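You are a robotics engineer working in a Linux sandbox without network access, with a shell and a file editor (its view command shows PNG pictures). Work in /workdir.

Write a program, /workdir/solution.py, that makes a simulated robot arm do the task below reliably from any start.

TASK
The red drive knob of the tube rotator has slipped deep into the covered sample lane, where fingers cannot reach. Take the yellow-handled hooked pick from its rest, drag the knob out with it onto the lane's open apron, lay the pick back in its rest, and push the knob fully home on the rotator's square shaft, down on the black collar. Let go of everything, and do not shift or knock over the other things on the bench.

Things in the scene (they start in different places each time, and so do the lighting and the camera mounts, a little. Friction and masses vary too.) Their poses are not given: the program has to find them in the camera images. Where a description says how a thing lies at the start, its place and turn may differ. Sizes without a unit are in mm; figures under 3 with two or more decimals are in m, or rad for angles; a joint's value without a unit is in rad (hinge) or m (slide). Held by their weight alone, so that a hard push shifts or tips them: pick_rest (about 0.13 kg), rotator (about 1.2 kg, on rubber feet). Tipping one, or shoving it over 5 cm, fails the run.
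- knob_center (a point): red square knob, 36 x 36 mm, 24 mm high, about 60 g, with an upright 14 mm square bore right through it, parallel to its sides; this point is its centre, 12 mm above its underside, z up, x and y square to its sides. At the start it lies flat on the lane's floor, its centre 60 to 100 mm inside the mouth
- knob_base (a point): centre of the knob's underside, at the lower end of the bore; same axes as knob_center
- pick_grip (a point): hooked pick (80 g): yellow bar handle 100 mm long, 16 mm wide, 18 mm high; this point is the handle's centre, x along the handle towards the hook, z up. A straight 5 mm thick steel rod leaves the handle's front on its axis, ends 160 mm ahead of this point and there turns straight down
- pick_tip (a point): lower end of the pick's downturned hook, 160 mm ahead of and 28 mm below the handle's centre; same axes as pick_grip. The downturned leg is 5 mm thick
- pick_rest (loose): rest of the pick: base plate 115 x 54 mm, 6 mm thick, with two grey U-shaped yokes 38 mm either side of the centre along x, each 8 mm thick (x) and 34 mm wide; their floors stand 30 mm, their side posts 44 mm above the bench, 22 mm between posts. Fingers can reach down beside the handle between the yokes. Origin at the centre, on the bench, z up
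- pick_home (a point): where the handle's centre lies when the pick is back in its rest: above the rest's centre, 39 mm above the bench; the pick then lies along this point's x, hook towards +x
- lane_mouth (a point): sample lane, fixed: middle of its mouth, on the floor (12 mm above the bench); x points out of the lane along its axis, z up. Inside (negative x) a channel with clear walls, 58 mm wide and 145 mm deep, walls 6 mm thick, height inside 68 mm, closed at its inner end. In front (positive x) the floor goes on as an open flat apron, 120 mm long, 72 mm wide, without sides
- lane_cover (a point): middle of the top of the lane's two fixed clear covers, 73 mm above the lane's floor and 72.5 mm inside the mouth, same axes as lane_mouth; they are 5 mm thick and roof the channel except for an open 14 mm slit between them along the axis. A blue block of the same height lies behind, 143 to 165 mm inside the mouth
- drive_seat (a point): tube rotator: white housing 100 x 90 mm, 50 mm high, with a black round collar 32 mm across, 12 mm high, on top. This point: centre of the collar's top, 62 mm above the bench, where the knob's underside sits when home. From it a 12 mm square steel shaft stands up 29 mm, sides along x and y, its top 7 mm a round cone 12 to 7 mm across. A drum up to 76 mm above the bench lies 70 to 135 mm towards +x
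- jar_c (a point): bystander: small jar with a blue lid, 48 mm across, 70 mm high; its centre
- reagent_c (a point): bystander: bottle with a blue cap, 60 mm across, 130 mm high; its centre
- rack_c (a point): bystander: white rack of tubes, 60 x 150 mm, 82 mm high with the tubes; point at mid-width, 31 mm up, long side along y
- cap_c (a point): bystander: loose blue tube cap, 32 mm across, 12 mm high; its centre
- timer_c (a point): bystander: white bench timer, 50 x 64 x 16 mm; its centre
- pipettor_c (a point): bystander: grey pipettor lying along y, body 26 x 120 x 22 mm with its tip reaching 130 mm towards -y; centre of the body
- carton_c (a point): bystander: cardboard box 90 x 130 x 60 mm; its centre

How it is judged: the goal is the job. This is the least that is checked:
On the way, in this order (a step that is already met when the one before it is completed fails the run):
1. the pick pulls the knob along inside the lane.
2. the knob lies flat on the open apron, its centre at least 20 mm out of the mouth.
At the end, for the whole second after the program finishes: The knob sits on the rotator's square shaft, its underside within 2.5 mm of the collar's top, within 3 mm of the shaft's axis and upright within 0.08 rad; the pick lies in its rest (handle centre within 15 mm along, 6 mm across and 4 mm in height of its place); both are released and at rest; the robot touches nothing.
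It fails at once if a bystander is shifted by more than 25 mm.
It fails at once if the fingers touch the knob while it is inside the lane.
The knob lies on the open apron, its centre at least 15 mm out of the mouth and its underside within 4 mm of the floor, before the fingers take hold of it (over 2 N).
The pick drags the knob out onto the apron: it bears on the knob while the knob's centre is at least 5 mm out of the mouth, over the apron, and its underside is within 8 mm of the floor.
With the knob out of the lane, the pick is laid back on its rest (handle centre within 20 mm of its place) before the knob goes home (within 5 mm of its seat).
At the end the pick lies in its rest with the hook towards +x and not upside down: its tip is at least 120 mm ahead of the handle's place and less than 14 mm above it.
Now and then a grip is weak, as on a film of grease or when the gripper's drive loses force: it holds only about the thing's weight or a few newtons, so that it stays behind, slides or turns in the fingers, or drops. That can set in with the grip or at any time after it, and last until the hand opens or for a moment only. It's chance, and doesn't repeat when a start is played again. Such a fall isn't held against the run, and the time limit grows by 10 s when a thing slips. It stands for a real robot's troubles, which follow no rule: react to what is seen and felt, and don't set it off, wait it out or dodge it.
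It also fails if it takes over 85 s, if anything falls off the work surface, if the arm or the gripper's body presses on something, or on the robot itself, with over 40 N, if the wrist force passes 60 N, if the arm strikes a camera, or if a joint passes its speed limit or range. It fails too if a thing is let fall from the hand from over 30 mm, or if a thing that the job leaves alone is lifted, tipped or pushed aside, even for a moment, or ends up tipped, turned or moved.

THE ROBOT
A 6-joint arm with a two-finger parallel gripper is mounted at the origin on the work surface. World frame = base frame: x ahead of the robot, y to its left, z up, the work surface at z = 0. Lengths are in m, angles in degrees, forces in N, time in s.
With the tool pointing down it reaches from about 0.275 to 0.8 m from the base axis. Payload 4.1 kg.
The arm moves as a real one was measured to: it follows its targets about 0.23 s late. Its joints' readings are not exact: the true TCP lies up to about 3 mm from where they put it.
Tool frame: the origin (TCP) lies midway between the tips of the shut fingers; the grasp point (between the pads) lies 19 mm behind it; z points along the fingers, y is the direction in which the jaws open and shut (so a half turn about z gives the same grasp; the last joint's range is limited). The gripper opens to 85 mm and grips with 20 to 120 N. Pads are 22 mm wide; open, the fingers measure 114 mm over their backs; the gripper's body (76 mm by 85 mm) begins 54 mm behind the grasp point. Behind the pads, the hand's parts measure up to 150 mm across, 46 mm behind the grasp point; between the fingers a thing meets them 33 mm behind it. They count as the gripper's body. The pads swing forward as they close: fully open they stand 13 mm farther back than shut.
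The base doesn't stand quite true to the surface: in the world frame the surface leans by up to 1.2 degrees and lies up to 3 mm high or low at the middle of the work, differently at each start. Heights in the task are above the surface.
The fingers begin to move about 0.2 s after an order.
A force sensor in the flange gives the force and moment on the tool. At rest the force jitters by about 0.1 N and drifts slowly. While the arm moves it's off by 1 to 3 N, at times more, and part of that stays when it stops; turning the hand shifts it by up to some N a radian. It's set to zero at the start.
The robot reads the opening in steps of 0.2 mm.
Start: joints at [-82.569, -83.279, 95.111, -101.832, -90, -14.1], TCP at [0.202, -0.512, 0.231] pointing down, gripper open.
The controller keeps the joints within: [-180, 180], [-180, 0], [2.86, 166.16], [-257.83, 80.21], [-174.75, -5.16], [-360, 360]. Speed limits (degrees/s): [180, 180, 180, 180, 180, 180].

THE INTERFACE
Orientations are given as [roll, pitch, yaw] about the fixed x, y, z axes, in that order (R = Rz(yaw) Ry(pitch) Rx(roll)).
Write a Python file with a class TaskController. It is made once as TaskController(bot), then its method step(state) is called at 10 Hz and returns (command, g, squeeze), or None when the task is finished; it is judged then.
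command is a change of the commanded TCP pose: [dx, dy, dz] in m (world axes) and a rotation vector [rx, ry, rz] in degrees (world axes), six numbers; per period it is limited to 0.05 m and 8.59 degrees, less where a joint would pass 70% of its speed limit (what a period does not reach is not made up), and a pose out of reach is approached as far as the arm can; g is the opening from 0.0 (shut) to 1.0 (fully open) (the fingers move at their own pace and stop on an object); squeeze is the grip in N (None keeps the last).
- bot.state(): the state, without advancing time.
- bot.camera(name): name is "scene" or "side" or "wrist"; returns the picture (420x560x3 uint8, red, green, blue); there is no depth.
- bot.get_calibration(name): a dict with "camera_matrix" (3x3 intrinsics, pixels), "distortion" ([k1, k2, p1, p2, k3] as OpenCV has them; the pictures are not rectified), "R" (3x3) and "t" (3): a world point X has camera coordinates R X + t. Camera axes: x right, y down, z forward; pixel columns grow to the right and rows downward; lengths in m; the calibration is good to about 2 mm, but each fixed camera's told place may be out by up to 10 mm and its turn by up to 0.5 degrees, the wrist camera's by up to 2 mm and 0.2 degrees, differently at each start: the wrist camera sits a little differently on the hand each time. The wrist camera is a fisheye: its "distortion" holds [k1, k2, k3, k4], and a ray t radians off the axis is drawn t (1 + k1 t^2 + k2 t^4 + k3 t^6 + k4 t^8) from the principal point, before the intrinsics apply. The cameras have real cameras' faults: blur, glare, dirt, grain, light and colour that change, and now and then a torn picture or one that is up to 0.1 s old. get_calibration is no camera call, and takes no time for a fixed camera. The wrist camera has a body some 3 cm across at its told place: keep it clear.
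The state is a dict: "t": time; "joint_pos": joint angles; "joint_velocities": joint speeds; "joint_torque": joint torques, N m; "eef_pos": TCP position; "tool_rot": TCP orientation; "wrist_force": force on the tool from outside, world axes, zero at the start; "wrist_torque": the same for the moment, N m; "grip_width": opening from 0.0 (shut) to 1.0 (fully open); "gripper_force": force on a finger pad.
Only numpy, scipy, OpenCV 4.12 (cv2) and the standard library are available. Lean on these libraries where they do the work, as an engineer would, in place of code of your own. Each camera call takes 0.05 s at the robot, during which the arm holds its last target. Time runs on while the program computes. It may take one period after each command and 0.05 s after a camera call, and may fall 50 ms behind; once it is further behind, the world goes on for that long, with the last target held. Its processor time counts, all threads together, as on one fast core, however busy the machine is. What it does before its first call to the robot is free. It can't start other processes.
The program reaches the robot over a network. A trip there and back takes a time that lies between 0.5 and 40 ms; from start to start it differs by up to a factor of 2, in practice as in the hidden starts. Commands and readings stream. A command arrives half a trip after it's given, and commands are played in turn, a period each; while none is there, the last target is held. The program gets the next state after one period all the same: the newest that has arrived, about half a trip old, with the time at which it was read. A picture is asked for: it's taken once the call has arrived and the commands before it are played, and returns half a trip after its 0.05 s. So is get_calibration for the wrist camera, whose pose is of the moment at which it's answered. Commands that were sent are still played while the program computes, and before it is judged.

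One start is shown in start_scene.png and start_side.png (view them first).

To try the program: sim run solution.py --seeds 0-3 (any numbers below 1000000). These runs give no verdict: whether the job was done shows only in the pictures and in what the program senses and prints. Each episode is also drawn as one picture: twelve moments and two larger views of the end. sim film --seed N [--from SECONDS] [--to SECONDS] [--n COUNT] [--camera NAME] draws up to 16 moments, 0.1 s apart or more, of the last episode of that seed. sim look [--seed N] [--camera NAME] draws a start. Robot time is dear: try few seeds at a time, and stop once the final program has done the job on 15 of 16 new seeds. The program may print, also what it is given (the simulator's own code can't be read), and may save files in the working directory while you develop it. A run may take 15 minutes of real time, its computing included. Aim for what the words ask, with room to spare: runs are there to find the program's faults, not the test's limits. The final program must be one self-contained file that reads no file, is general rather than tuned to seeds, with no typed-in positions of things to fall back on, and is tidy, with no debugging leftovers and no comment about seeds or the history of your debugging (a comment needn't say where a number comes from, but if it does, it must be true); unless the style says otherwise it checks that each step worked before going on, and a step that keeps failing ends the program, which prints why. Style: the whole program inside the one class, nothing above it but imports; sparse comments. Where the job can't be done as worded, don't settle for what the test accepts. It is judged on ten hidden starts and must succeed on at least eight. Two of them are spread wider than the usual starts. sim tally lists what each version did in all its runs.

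```bash
cd /workdir; ls -la; sim --help; sim run --help; sim film --help; sim look --help; nproc; python3 -V
```

View /workdir/start_scene.png

View /workdir/start_side.png

```text
total 576
drwxr-xr-x  3 agent agent   4096 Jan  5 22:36 .
drwxr-xr-x 23 root  root    4096 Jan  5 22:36 ..
drwxr-xr-x  2 agent agent   4096 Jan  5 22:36 pics
-rw-r--r--  1 agent agent 247582 Jan  1  1970 start_scene.png
-rw-r--r--  1 agent agent 327514 Jan  1  1970 start_side.png
usage: sim [-h] {run,look,film,tally} ...

positional arguments:
  {run,look,film,tally}

options:
  -h, --help            show this help message and exit
usage: sim run [-h] [--seeds SEEDS] [--film] program

positional arguments:
  program

options:
  -h, --help     show this help message and exit
  --seeds SEEDS
  --film
usage: sim film [-h] [--seed SEED] [--from START] [--to STOP] [--n N]
                [--camera CAMERA]

options:
  -h, --help       show this help message and exit
  --seed SEED
  --from START
  --to STOP
  --n N
  --camera CAMERA
usage: sim look [-h] [--seed SEED] [--camera CAMERA]

options:
  -h, --help       show this help message and exit
  --seed SEED
  --camera CAMERA
4
Python 3.13.15
```

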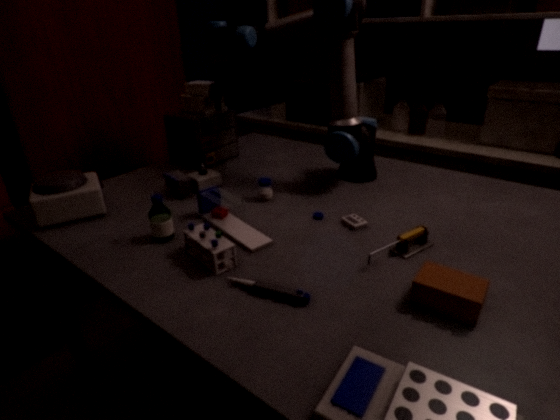

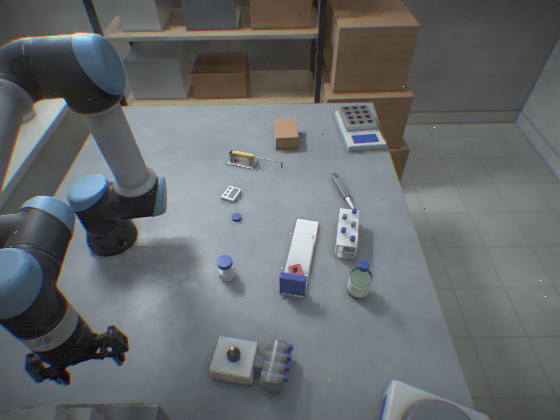

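```bash
cd /workdir; for s in 1 2 3 4 5 6; do for c in scene side; do sim look --seed $s --camera $c; done; done; sim look --seed 1 --camera wrist; ls pics; sim tally; python3 -c "import matplotlib"; pip list 2>/dev/null
```

```text
picture: /workdir/pics/look_1.png
picture: /workdir/pics/look_2.png
picture: /workdir/pics/look_3.png
picture: /workdir/pics/look_4.png
picture: /workdir/pics/look_5.png
picture: /workdir/pics/look_6.png
picture: /workdir/pics/look_7.png
picture: /workdir/pics/look_8.png
picture: /workdir/pics/look_9.png
picture: /workdir/pics/look_10.png
picture: /workdir/pics/look_11.png
picture: /workdir/pics/look_12.png
picture: /workdir/pics/look_13.png
look_1.png
look_10.png
look_11.png
look_12.png
look_13.png
look_2.png
look_3.png
look_4.png
look_5.png
look_6.png
look_7.png
look_8.png
look_9.png
no runs yet
Traceback (most recent call last):
  File "<string>", line 1, in <module>
    import matplotlib
ModuleNotFoundError: No module named 'matplotlib'
```

```bash
cd /workdir; python3 -c "
import cv2,numpy as np
I=[cv2.imread(f'pics/look_{i}.png') for i in range(1,14)]
print([i.shape for i in I])
cv2.imwrite('a.png',np.vstack([np.hstack(I[0:6:2]),np.hstack(I[6:12:2])]))
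cv2.imwrite('b.png',np.vstack([np.hstack(I[1:6:2]),np.hstack(I[7:12:2])]))"
```

View /workdir/a.png

View /workdir/b.png

View /workdir/pics/look_13.png

```text
[(420, 560, 3), (420, 560, 3), (420, 560, 3), (420, 560, 3), (420, 560, 3), (420, 560, 3), (420, 560, 3), (420, 560, 3), (420, 560, 3), (420, 560, 3), (420, 560, 3), (420, 560, 3), (420, 560, 3)]
```

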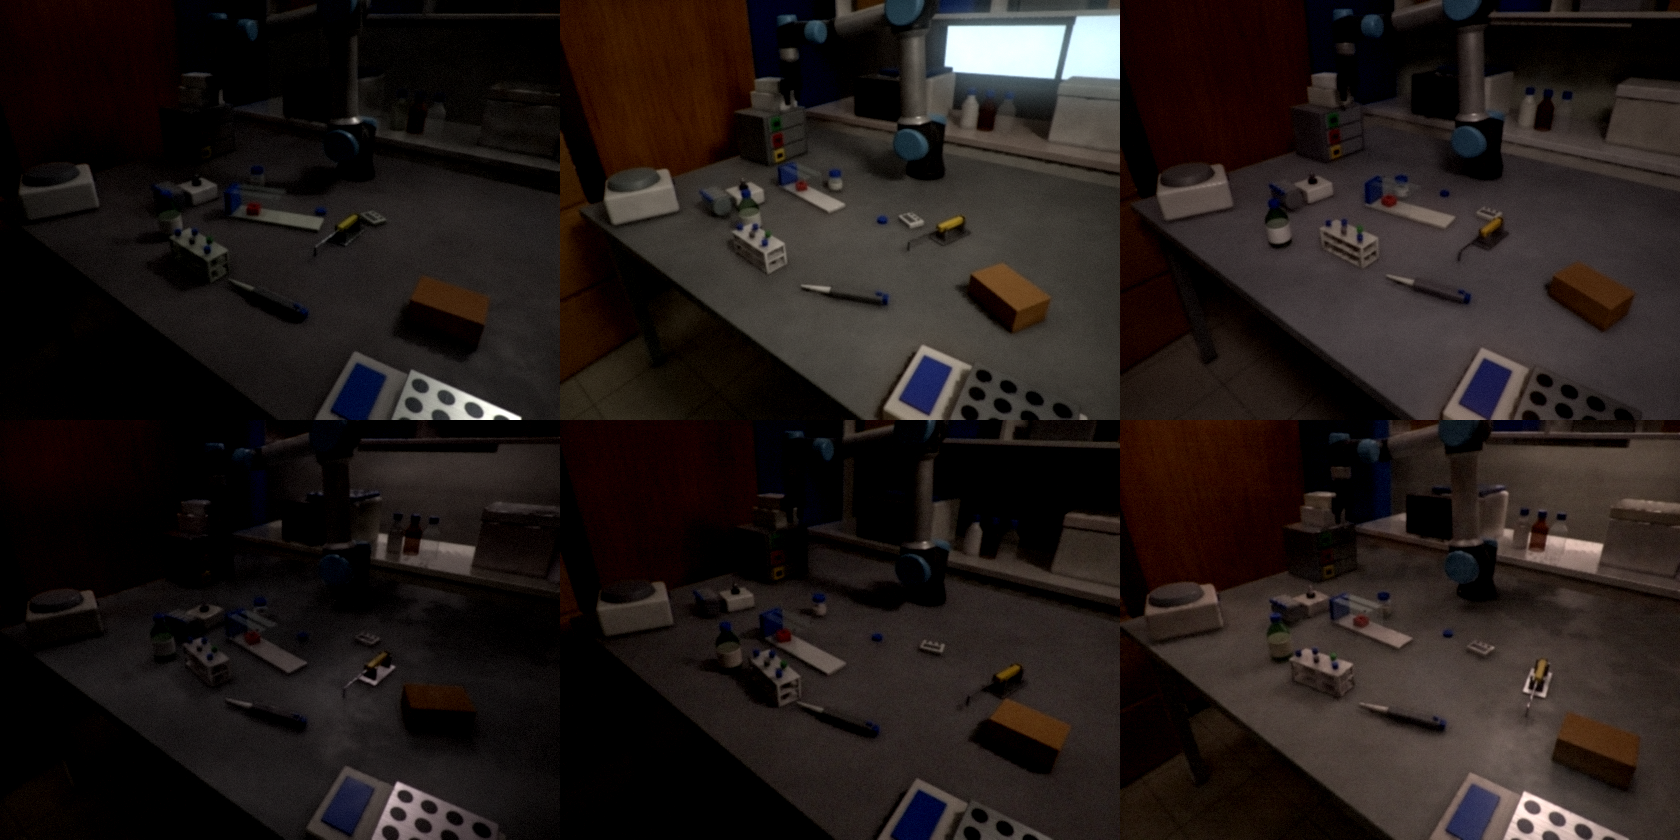

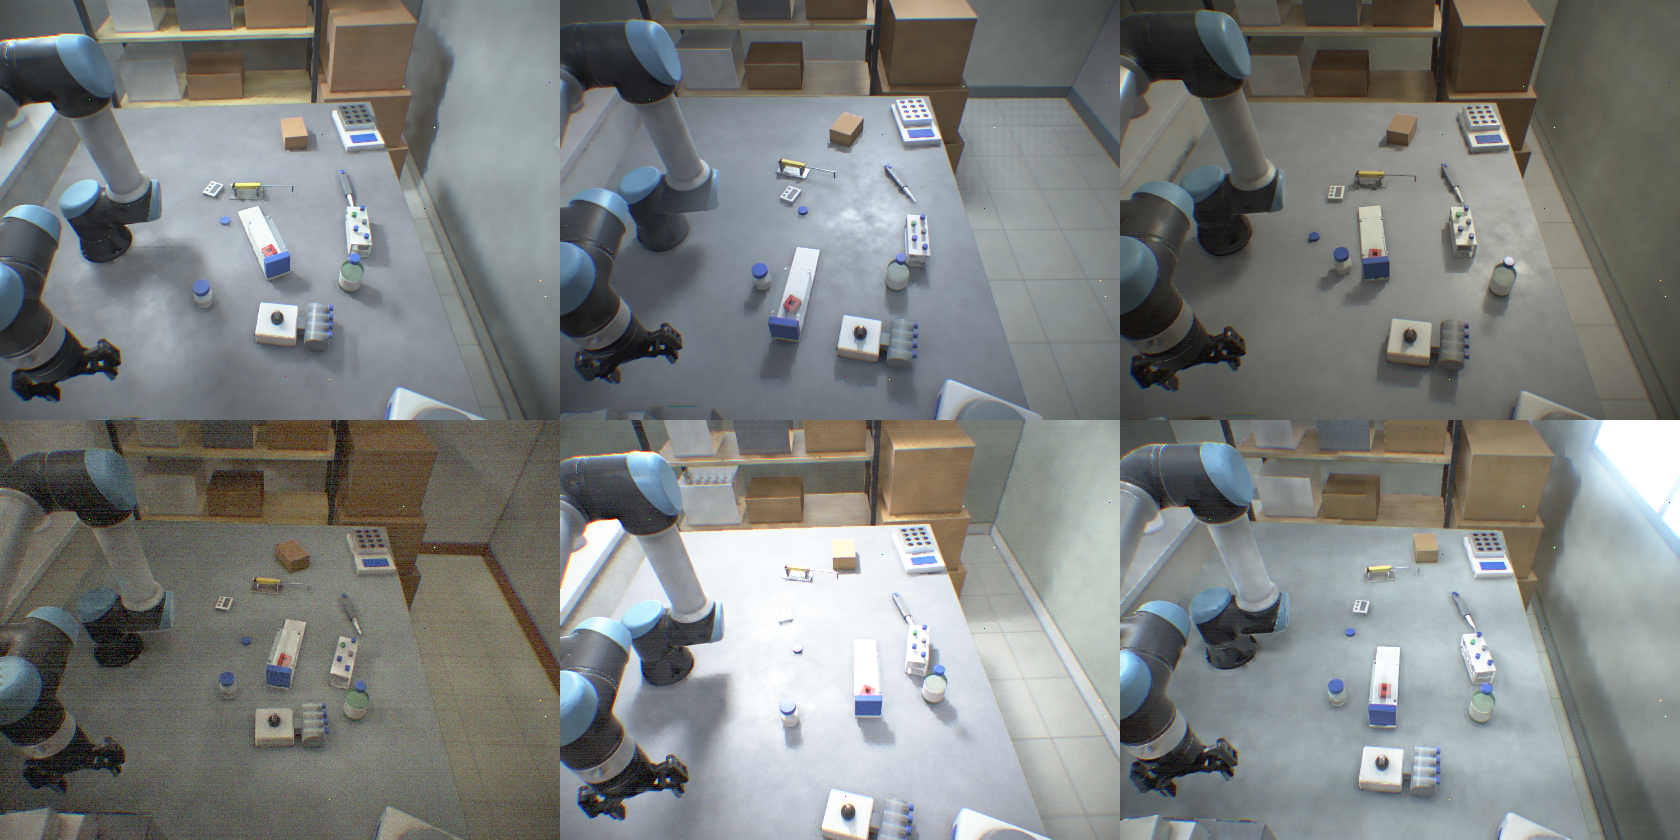

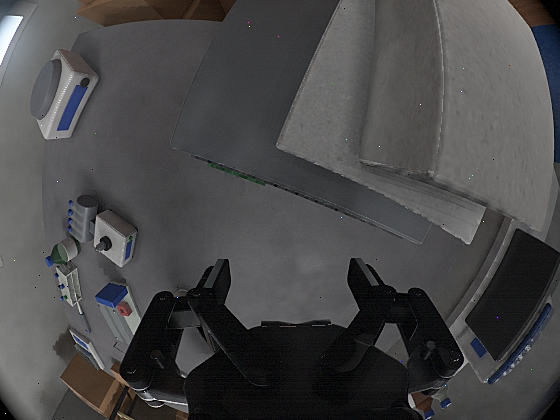

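```bash
cd /workdir; mkdir -p d; cat > p0.py <<'E'
import numpy as np, pickle, time
np.set_printoptions(precision=4,suppress=True)
class TaskController:
    def __init__(s,bot):
        s.bot=bot
    def step(s,st):
        print(st)
        D={}
        for n in ('scene','side','wrist'):
            c=s.bot.get_calibration(n); print(n,c, -np.array(c['R']).T@c['t']); D[n]=(c,s.bot.camera(n))
        print(s.bot.state())
        pickle.dump((st,D),open('d/p0.pkl','wb'))
        return None
E
sim run p0.py --seeds 1; ls d
```

```text
seed 1: ran (1.49 s)
  peaks (forces smoothed over 0.04 s; joint_speed as a share of its limit): {'wrist_N': 0.04, 'joint_speed': 0.0}
  printed:
    {'t': 0.0, 'joint_pos': array([ -82.5685,  -83.2787,   95.1115, -101.8329,  -89.9995,  -14.0996]), 'joint_velocities': array([-0.0327,  0.0163, -0.1428,  0.0353,  0.0919,  0.0755]), 'joint_torque': array([  0.5221, -27.9002, -22.6177,  -2.57  ,   0.0819,   0.057 ]), 'eef_pos': array([ 0.2019, -0.5116,  0.2313]), 'tool_rot': array([-179.9996,   -0.0003,  -68.4689]), 'wrist_force': array([0., 0., 0.]), 'wrist_torque': array([0.0069, 0.0046, 0.0026]), 'gripper_force': 0.0, 'grip_width': 1.001030444964871}
    scene {'camera_matrix': array([[376.075,   0.   , 280.375],
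           [  0.   , 375.9  , 209.85 ],
           [  0.   ,   0.   ,   1.   ]]), 'distortion': array([-0.028 ,  0.0185,  0.    ,  0.    ,  0.    ]), 'R': array([[-0.6148,  0.7885,  0.0179],
           [ 0.3411,  0.2863, -0.8954],
           [-0.7111, -0.5443, -0.4449]]), 't': array([ 0.2907, -0.1429,  1.4555])} [1.2625 0.604  0.5145]
    side {'camera_matrix': array([[375.6856,   0.    , 279.9244],
           [  0.    , 375.6856, 211.04  ],
           [  0.    ,   0.    ,   1.    ]]), 'distortion': array([0., 0., 0., 0., 0.]), 'R': array([[ 0.999 , -0.0248, -0.0382],
           [-0.0442, -0.7257, -0.6866],
           [-0.0107,  0.6876, -0.726 ]]), 't': array([-0.5421,  0.1012,  1.1801])} [ 0.5587 -0.7514  0.9056]
    wrist {'camera_matrix': array([[215.852 ,   0.    , 279.1535],
           [  0.    , 215.845 , 218.145 ],
           [  0.    ,   0.    ,   1.    ]]), 'distortion': array([-0.0226,  0.0027, -0.0017, -0.    ]), 'R': array([[-0.93  , -0.3675, -0.0004],
           [-0.3495,  0.8842,  0.3098],
           [-0.1135,  0.2883, -0.9508]]), 't': array([0.0088, 0.4831, 0.5512])} [ 0.2396 -0.5828  0.3745]
    {'t': 0.1917, 'joint_pos': array([ -82.5726,  -83.278 ,   95.1101, -101.8316,  -90.0023,  -14.0996]), 'joint_velocities': array([ 0.0449, -0.0497, -0.0068, -0.0973, -0.0392,  0.0073]), 'joint_torque': array([  0.4087, -27.9642, -22.6654,  -2.5482,  -0.0212,   0.0355]), 'eef_pos': array([ 0.2018, -0.5116,  0.2313]), 'tool_rot': array([179.9979,   0.001 , -68.473 ]), 'wrist_force': array([ 0.05  , -0.0322, -0.12  ]), 'wrist_torque': array([ 0.0001, -0.0037, -0.0021]), 'gripper_force': 0.0, 'grip_width': 1.001030444964871}
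1 run
p0.pkl
```

```bash
cd /workdir; cat > p1.py <<'E'
import numpy as np, pickle, time, os, cv2
from scipy.spatial.transform import Rotation as Rot
np.set_printoptions(precision=4,suppress=True,linewidth=200)
def down(y): return Rot.from_euler('xyz',[180,0,y],degrees=True)
class TaskController:
    def __init__(s,bot):
        s.bot=bot; s.gen=s.run(); s.V=[]; s.g=1.0; s.log=[]
    def step(s,st):
        s.st=st; s.log.append(st)
        return next(s.gen,None)
    def move(s,p,yaw,w=6):
        p=np.array(p);d=p-s.p; r=(down(yaw)*s.R.inv()).as_rotvec(degrees=True)
        n=int(np.ceil(10*max(np.linalg.norm(d)/.25,np.linalg.norm(r)/45,.6)))
        u=np.diff(.5-.5*np.cos(np.linspace(0,np.pi,n+1)))
        for k in u: yield np.r_[d*k,r*k],s.g,40
        s.p=p;s.R=down(yaw)
        e=[]
        for k in range(w):
            e.append(np.linalg.norm(s.st['eef_pos']-p)*1000)
            yield np.zeros(6),s.g,40
        print(np.round(e,2),(s.st['eef_pos']-p)*1000,s.st['wrist_force'])
    def snap(s,n):
        im=s.bot.camera(n);c=s.bot.get_calibration(n);st=s.bot.state()
        s.V.append((n,im,c,st))
        if n=='wrist':
            R=Rot.from_euler('xyz',st['tool_rot'],degrees=True).as_matrix()
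            print(' t',st['t'],'he',R.T@(-c['R'].T@c['t']-st['eef_pos'])*1000,Rot.from_matrix(R.T@c['R'].T).as_rotvec(degrees=True))
        return im,c
    def find(s,im,c,f,z):
        xs,ys=np.meshgrid(np.arange(.25,.7,.002),np.arange(-.35,.45,.002))
        P=np.stack([xs,ys,xs*0+z],-1)@c['R'].T+c['t'];P=P@c['camera_matrix'].T
        o=cv2.remap(im,(P[...,0]/P[...,2]).astype('f4'),(P[...,1]/P[...,2]).astype('f4'),1).astype('f4')
        m=cv2.GaussianBlur(f(o[...,0],o[...,1],o[...,2]),(0,0),5);i=m.argmax()
        return np.array([xs.flat[i],ys.flat[i],0])
    def run(s):
        s.p=s.st['eef_pos'];s.R=Rot.from_euler('xyz',s.st['tool_rot'],degrees=True)
        im,c=s.snap('side');s.snap('scene')
        k=s.find(im,c,lambda r,g,b:r-g-abs(g-b),.036);y=s.find(im,c,lambda r,g,b:g-b-abs(r-g),.045)
        print(k,y)
        yield from s.move([.45,-.28,.22],-90); s.snap('wrist')
        yield from s.move([.48,-.25,.16],-90); s.snap('wrist')
        yield from s.move(k+[0,.13,.2],-90); s.snap('wrist')
        yield from s.move(k+[0,.15,.09],-90); s.snap('wrist')
        yield from s.move(y+[0,0,.18],-45); s.snap('wrist')
        s.g=.2
        yield from s.move(y+[0,0,.08],0); s.snap('wrist');s.snap('side');s.snap('scene')
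        pickle.dump((s.V,s.log),open('d/p1_%d.pkl'%(time.time_ns()//1000),'wb'))
E
sim run p1.py --seeds 1-5; ls d
```

```text
seed 1: ran (11.59 s)
  peaks (forces smoothed over 0.04 s; joint_speed as a share of its limit): {'wrist_N': 1.06, 'joint_speed': 0.35}
  printed:
    [ 0.514 -0.076  0.   ] [0.442 0.192 0.   ]
    [27.66 13.7   6.11  2.64  1.1   0.45] [-0.1379 -0.1144  0.0194] [-1.7443 -0.864   0.1439]
     t 2.2 he [  80.1002   -8.9199 -143.1416] [-14.1511 -14.1789  89.1573]
    [24.1  12.32  5.58  2.37  0.99  0.42] [-0.0744 -0.0611  0.1606] [-1.6977 -0.521   0.5717]
     t 3.475 he [  80.0833   -8.933  -143.2125] [-14.1432 -14.1768  89.1575]
    [28.73 14.26  6.35  2.73  1.14  0.47] [-0.0144 -0.1688  0.0142] [-1.5407 -0.497   0.055 ]
     t 5.45 he [  80.0785   -8.9305 -143.1621] [-14.1502 -14.1767  89.1572]
    [36.36 18.49  8.23  3.63  1.49  0.62] [-0.0103 -0.0584  0.2481] [-1.2496 -0.4133  0.2   ]
     t 6.725 he [  80.1094   -8.9489 -143.2143] [-14.1444 -14.1802  89.1573]
    [24.41 12.16  5.41  2.32  0.97  0.39] [ 0.0755 -0.1015 -0.0866] [1.6953 1.8821 0.2053]
     t 8.4 he [  80.1109   -8.9348 -143.1503] [-14.1482 -14.1754  89.1595]
    [12.41  6.12  2.8   1.19  0.47  0.22] [-0.0113 -0.017   0.0933] [ 1.5618  5.6406 -0.0618]
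     t 10.175 he [  80.0904   -8.9276 -143.1772] [-14.146  -14.1793  89.1602]
seed 2: ran (11.54 s)
  peaks (forces smoothed over 0.04 s; joint_speed as a share of its limit): {'wrist_N': 1.3, 'joint_speed': 0.35}
  printed:
    [ 0.43 -0.26  0.  ] [0.388 0.29  0.   ]
    [27.68 13.72  6.13  2.61  1.14  0.49] [-0.1653 -0.1439 -0.0063] [-0.434  -0.9099 -0.3125]
     t 2.1833 he [  80.0897   -8.9404 -143.1735] [-14.1473 -14.178   89.1566]
    [24.1  12.36  5.6   2.37  1.    0.43] [-0.0908 -0.0634  0.1094] [-0.0877 -1.368   0.5416]
     t 3.45 he [  80.1015   -8.9129 -143.1516] [-14.1511 -14.1753  89.1616]
    [44.26 22.65 10.27  4.44  1.88  0.81] [ 0.1398 -0.2983 -0.0403] [ 0.3834 -0.879   0.4485]
     t 4.7167 he [  80.0661   -8.9159 -143.1496] [-14.1499 -14.1768  89.1592]
    [36.36 18.47  8.29  3.65  1.53  0.63] [ 0.0071 -0.0859  0.2924] [-0.5751 -1.048   0.7696]
     t 5.9833 he [  80.0953   -8.9213 -143.1525] [-14.1509 -14.1786  89.1579]
    [23.58 11.66  5.21  2.25  0.96  0.39] [ 0.0206 -0.1703 -0.0168] [0.2904 0.3054 0.1669]
     t 8.35 he [  80.0621   -8.9309 -143.1709] [-14.1488 -14.1804  89.157 ]
    [12.46  6.13  2.78  1.17  0.47  0.24] [-0.014  -0.0036  0.0933] [-0.2617  1.6649  0.2778]
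     t 10.125 he [  80.0834   -8.9323 -143.1776] [-14.1462 -14.1804  89.1601]
seed 3: ran (11.46 s)
  peaks (forces smoothed over 0.04 s; joint_speed as a share of its limit): {'wrist_N': 1.09, 'joint_speed': 0.35}
  printed:
    [ 0.464 -0.094  0.   ] [0.434 0.234 0.   ]
    [27.71 13.69  6.12  2.63  1.13  0.49] [-0.1653 -0.1624  0.0234] [ 0.1382 -1.4102 -0.9414]
     t 2.1833 he [  80.0871   -8.9385 -143.1777] [-14.1458 -14.1785  89.1579]
    [24.09 12.32  5.61  2.38  1.01  0.43] [-0.0855 -0.0434  0.1377] [ 0.0063 -1.2121 -0.3821]
     t 3.4583 he [  80.0891   -8.9173 -143.1916] [-14.1469 -14.1776  89.1603]
    [30.94 15.36  6.87  2.93  1.25  0.5 ] [-0.0048 -0.2096 -0.0245] [ 0.5935 -0.949  -0.9552]
     t 5.3333 he [  80.0849   -8.9215 -143.174 ] [-14.1492 -14.1811  89.1563]
    [36.34 18.49  8.27  3.63  1.51  0.6 ] [-0.0141 -0.06    0.2643] [ 0.0344 -0.576   0.2784]
     t 6.6 he [  80.1021   -8.9424 -143.1808] [-14.1473 -14.1803  89.1624]
    [30.07 15.01  6.74  2.9   1.22  0.51] [ 0.042  -0.1976 -0.0732] [-0.7076 -0.3925 -0.9118]
     t 8.2667 he [  80.0726   -8.9218 -143.1727] [-14.1503 -14.1769  89.1555]
    [12.45  6.15  2.75  1.15  0.49  0.18] [-0.0227  0.0038  0.0836] [-1.6243 -0.2847 -0.386 ]
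     t 10.0417 he [  80.0895   -8.9355 -143.1879] [-14.1453 -14.1787  89.1596]
seed 4: ran (11.7 s)
  peaks (forces smoothed over 0.04 s; joint_speed as a share of its limit): {'wrist_N': 1.13, 'joint_speed': 0.35}
  printed:
    [ 0.528 -0.044  0.   ] [0.444 0.322 0.   ]
    [27.68 13.69  6.13  2.61  1.11  0.47] [-0.1411 -0.1307  0.0107] [-0.5337  1.1755 -0.0373]
     t 2.2 he [  80.0686   -8.9381 -143.1434] [-14.1538 -14.1778  89.1561]
    [24.08 12.32  5.64  2.41  1.01  0.43] [-0.0863 -0.0769  0.1335] [0.2351 1.4566 0.4279]
     t 3.475 he [  80.0979   -8.9149 -143.1848] [-14.1481 -14.1772  89.159 ]
    [27.9  13.8   6.16  2.64  1.11  0.46] [-0.0512 -0.1963 -0.0313] [ 0.2923  1.2723 -0.1267]
     t 5.55 he [  80.0855   -8.9169 -143.1359] [-14.1547 -14.1741  89.1585]
    [36.41 18.51  8.3   3.65  1.5   0.65] [-0.0061 -0.0571  0.2525] [0.086  1.2898 0.3561]
     t 6.825 he [  80.1202   -8.9161 -143.1569] [-14.1498 -14.1764  89.1631]
    [36.99 18.46  8.26  3.53  1.5   0.62] [ 0.0942 -0.2535 -0.1038] [ 1.4061 -0.4776 -0.0141]
     t 8.5 he [  80.0926   -8.9238 -143.1773] [-14.1458 -14.1783  89.1597]
    [12.45  6.19  2.77  1.19  0.48  0.23] [-0.0042 -0.0215  0.0884] [ 4.2187 -0.849   0.3373]
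     t 10.275 he [  80.0815   -8.9161 -143.1602] [-14.1504 -14.1768  89.1608]
seed 5: ran (12.53 s)
  peaks (forces smoothed over 0.04 s; joint_speed as a share of its limit): {'wrist_N': 1.09, 'joint_speed': 0.35}
  printed:
    [ 0.604 -0.136  0.   ] [0.362 0.448 0.   ]
    [27.7  13.69  6.16  2.65  1.11  0.44] [-0.1652 -0.1249 -0.0494] [ 0.8522 -0.4842 -0.4174]
     t 2.1833 he [  80.082    -8.9409 -143.1994] [-14.1443 -14.1785  89.1571]
    [24.05 12.31  5.63  2.37  0.98  0.41] [-0.0853 -0.0679  0.135 ] [ 1.1115 -0.4628  0.1895]
     t 3.45 he [  80.0807   -8.9417 -143.1647] [-14.1469 -14.1781  89.1567]
    [29.99 14.89  6.67  2.84  1.19  0.48] [-0.1007 -0.1793 -0.015 ] [1.2944 0.1533 0.3837]
     t 5.325 he [  80.0848   -8.9139 -143.1783] [-14.1467 -14.1755  89.1587]
    [36.38 18.46  8.25  3.56  1.48  0.6 ] [-0.0162 -0.0584  0.2417] [1.5808 0.2781 0.1275]
     t 6.5917 he [  80.0683   -8.9315 -143.1398] [-14.1504 -14.1757  89.1576]
    [19.11  9.38  4.16  1.76  0.75  0.3 ] [ 0.0309 -0.0999 -0.0637] [-0.2693 -0.9635  0.2327]
     t 9.3583 he [  80.0889   -8.93   -143.1937] [-14.1476 -14.1787  89.1567]
    [12.42  6.13  2.73  1.15  0.5   0.2 ] [-0.0238  0.011   0.0821] [-1.6019 -3.1717  0.7813]
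     t 11.125 he [  80.0745   -8.9355 -143.1775] [-14.1476 -14.1754  89.1592]
seed 1 drawn, picture: /workdir/pics/film_6_1.png
seed 2 drawn, picture: /workdir/pics/film_6_2.png
seed 3 drawn, picture: /workdir/pics/film_6_3.png
seed 4 drawn, picture: /workdir/pics/film_6_4.png
seed 5 drawn, picture: /workdir/pics/film_6_5.png
5 run
p0.pkl
p1_1799214189233115.pkl
p1_1799214189626972.pkl
p1_1799214191077274.pkl
p1_1799214191105338.pkl
p1_1799214200052958.pkl
```

```bash
cd /workdir; cat > mont.py <<'E'
import pickle,glob,cv2,numpy as np
for i,f in enumerate(sorted(glob.glob('d/p1_*'))):
    V,l=pickle.load(open(f,'rb'));I=[v[1] for v in V if v[0]=='wrist']
    print(i,V[-1][3]['eef_pos'])
    cv2.imwrite(f'm{i}.png',np.vstack([np.hstack(I[:3]),np.hstack(I[3:])])[...,::-1])
E
python3 mont.py
```

View /workdir/m0.png

View /workdir/m2.png

View /workdir/m4.png

```text
0 [0.4339918  0.23398119 0.08001655]
1 [0.38798457 0.28998392 0.08002845]
2 [0.44399656 0.32197922 0.08001313]
3 [0.44197795 0.19199158 0.08002055]
4 [0.36199212 0.44800201 0.08002381]
```

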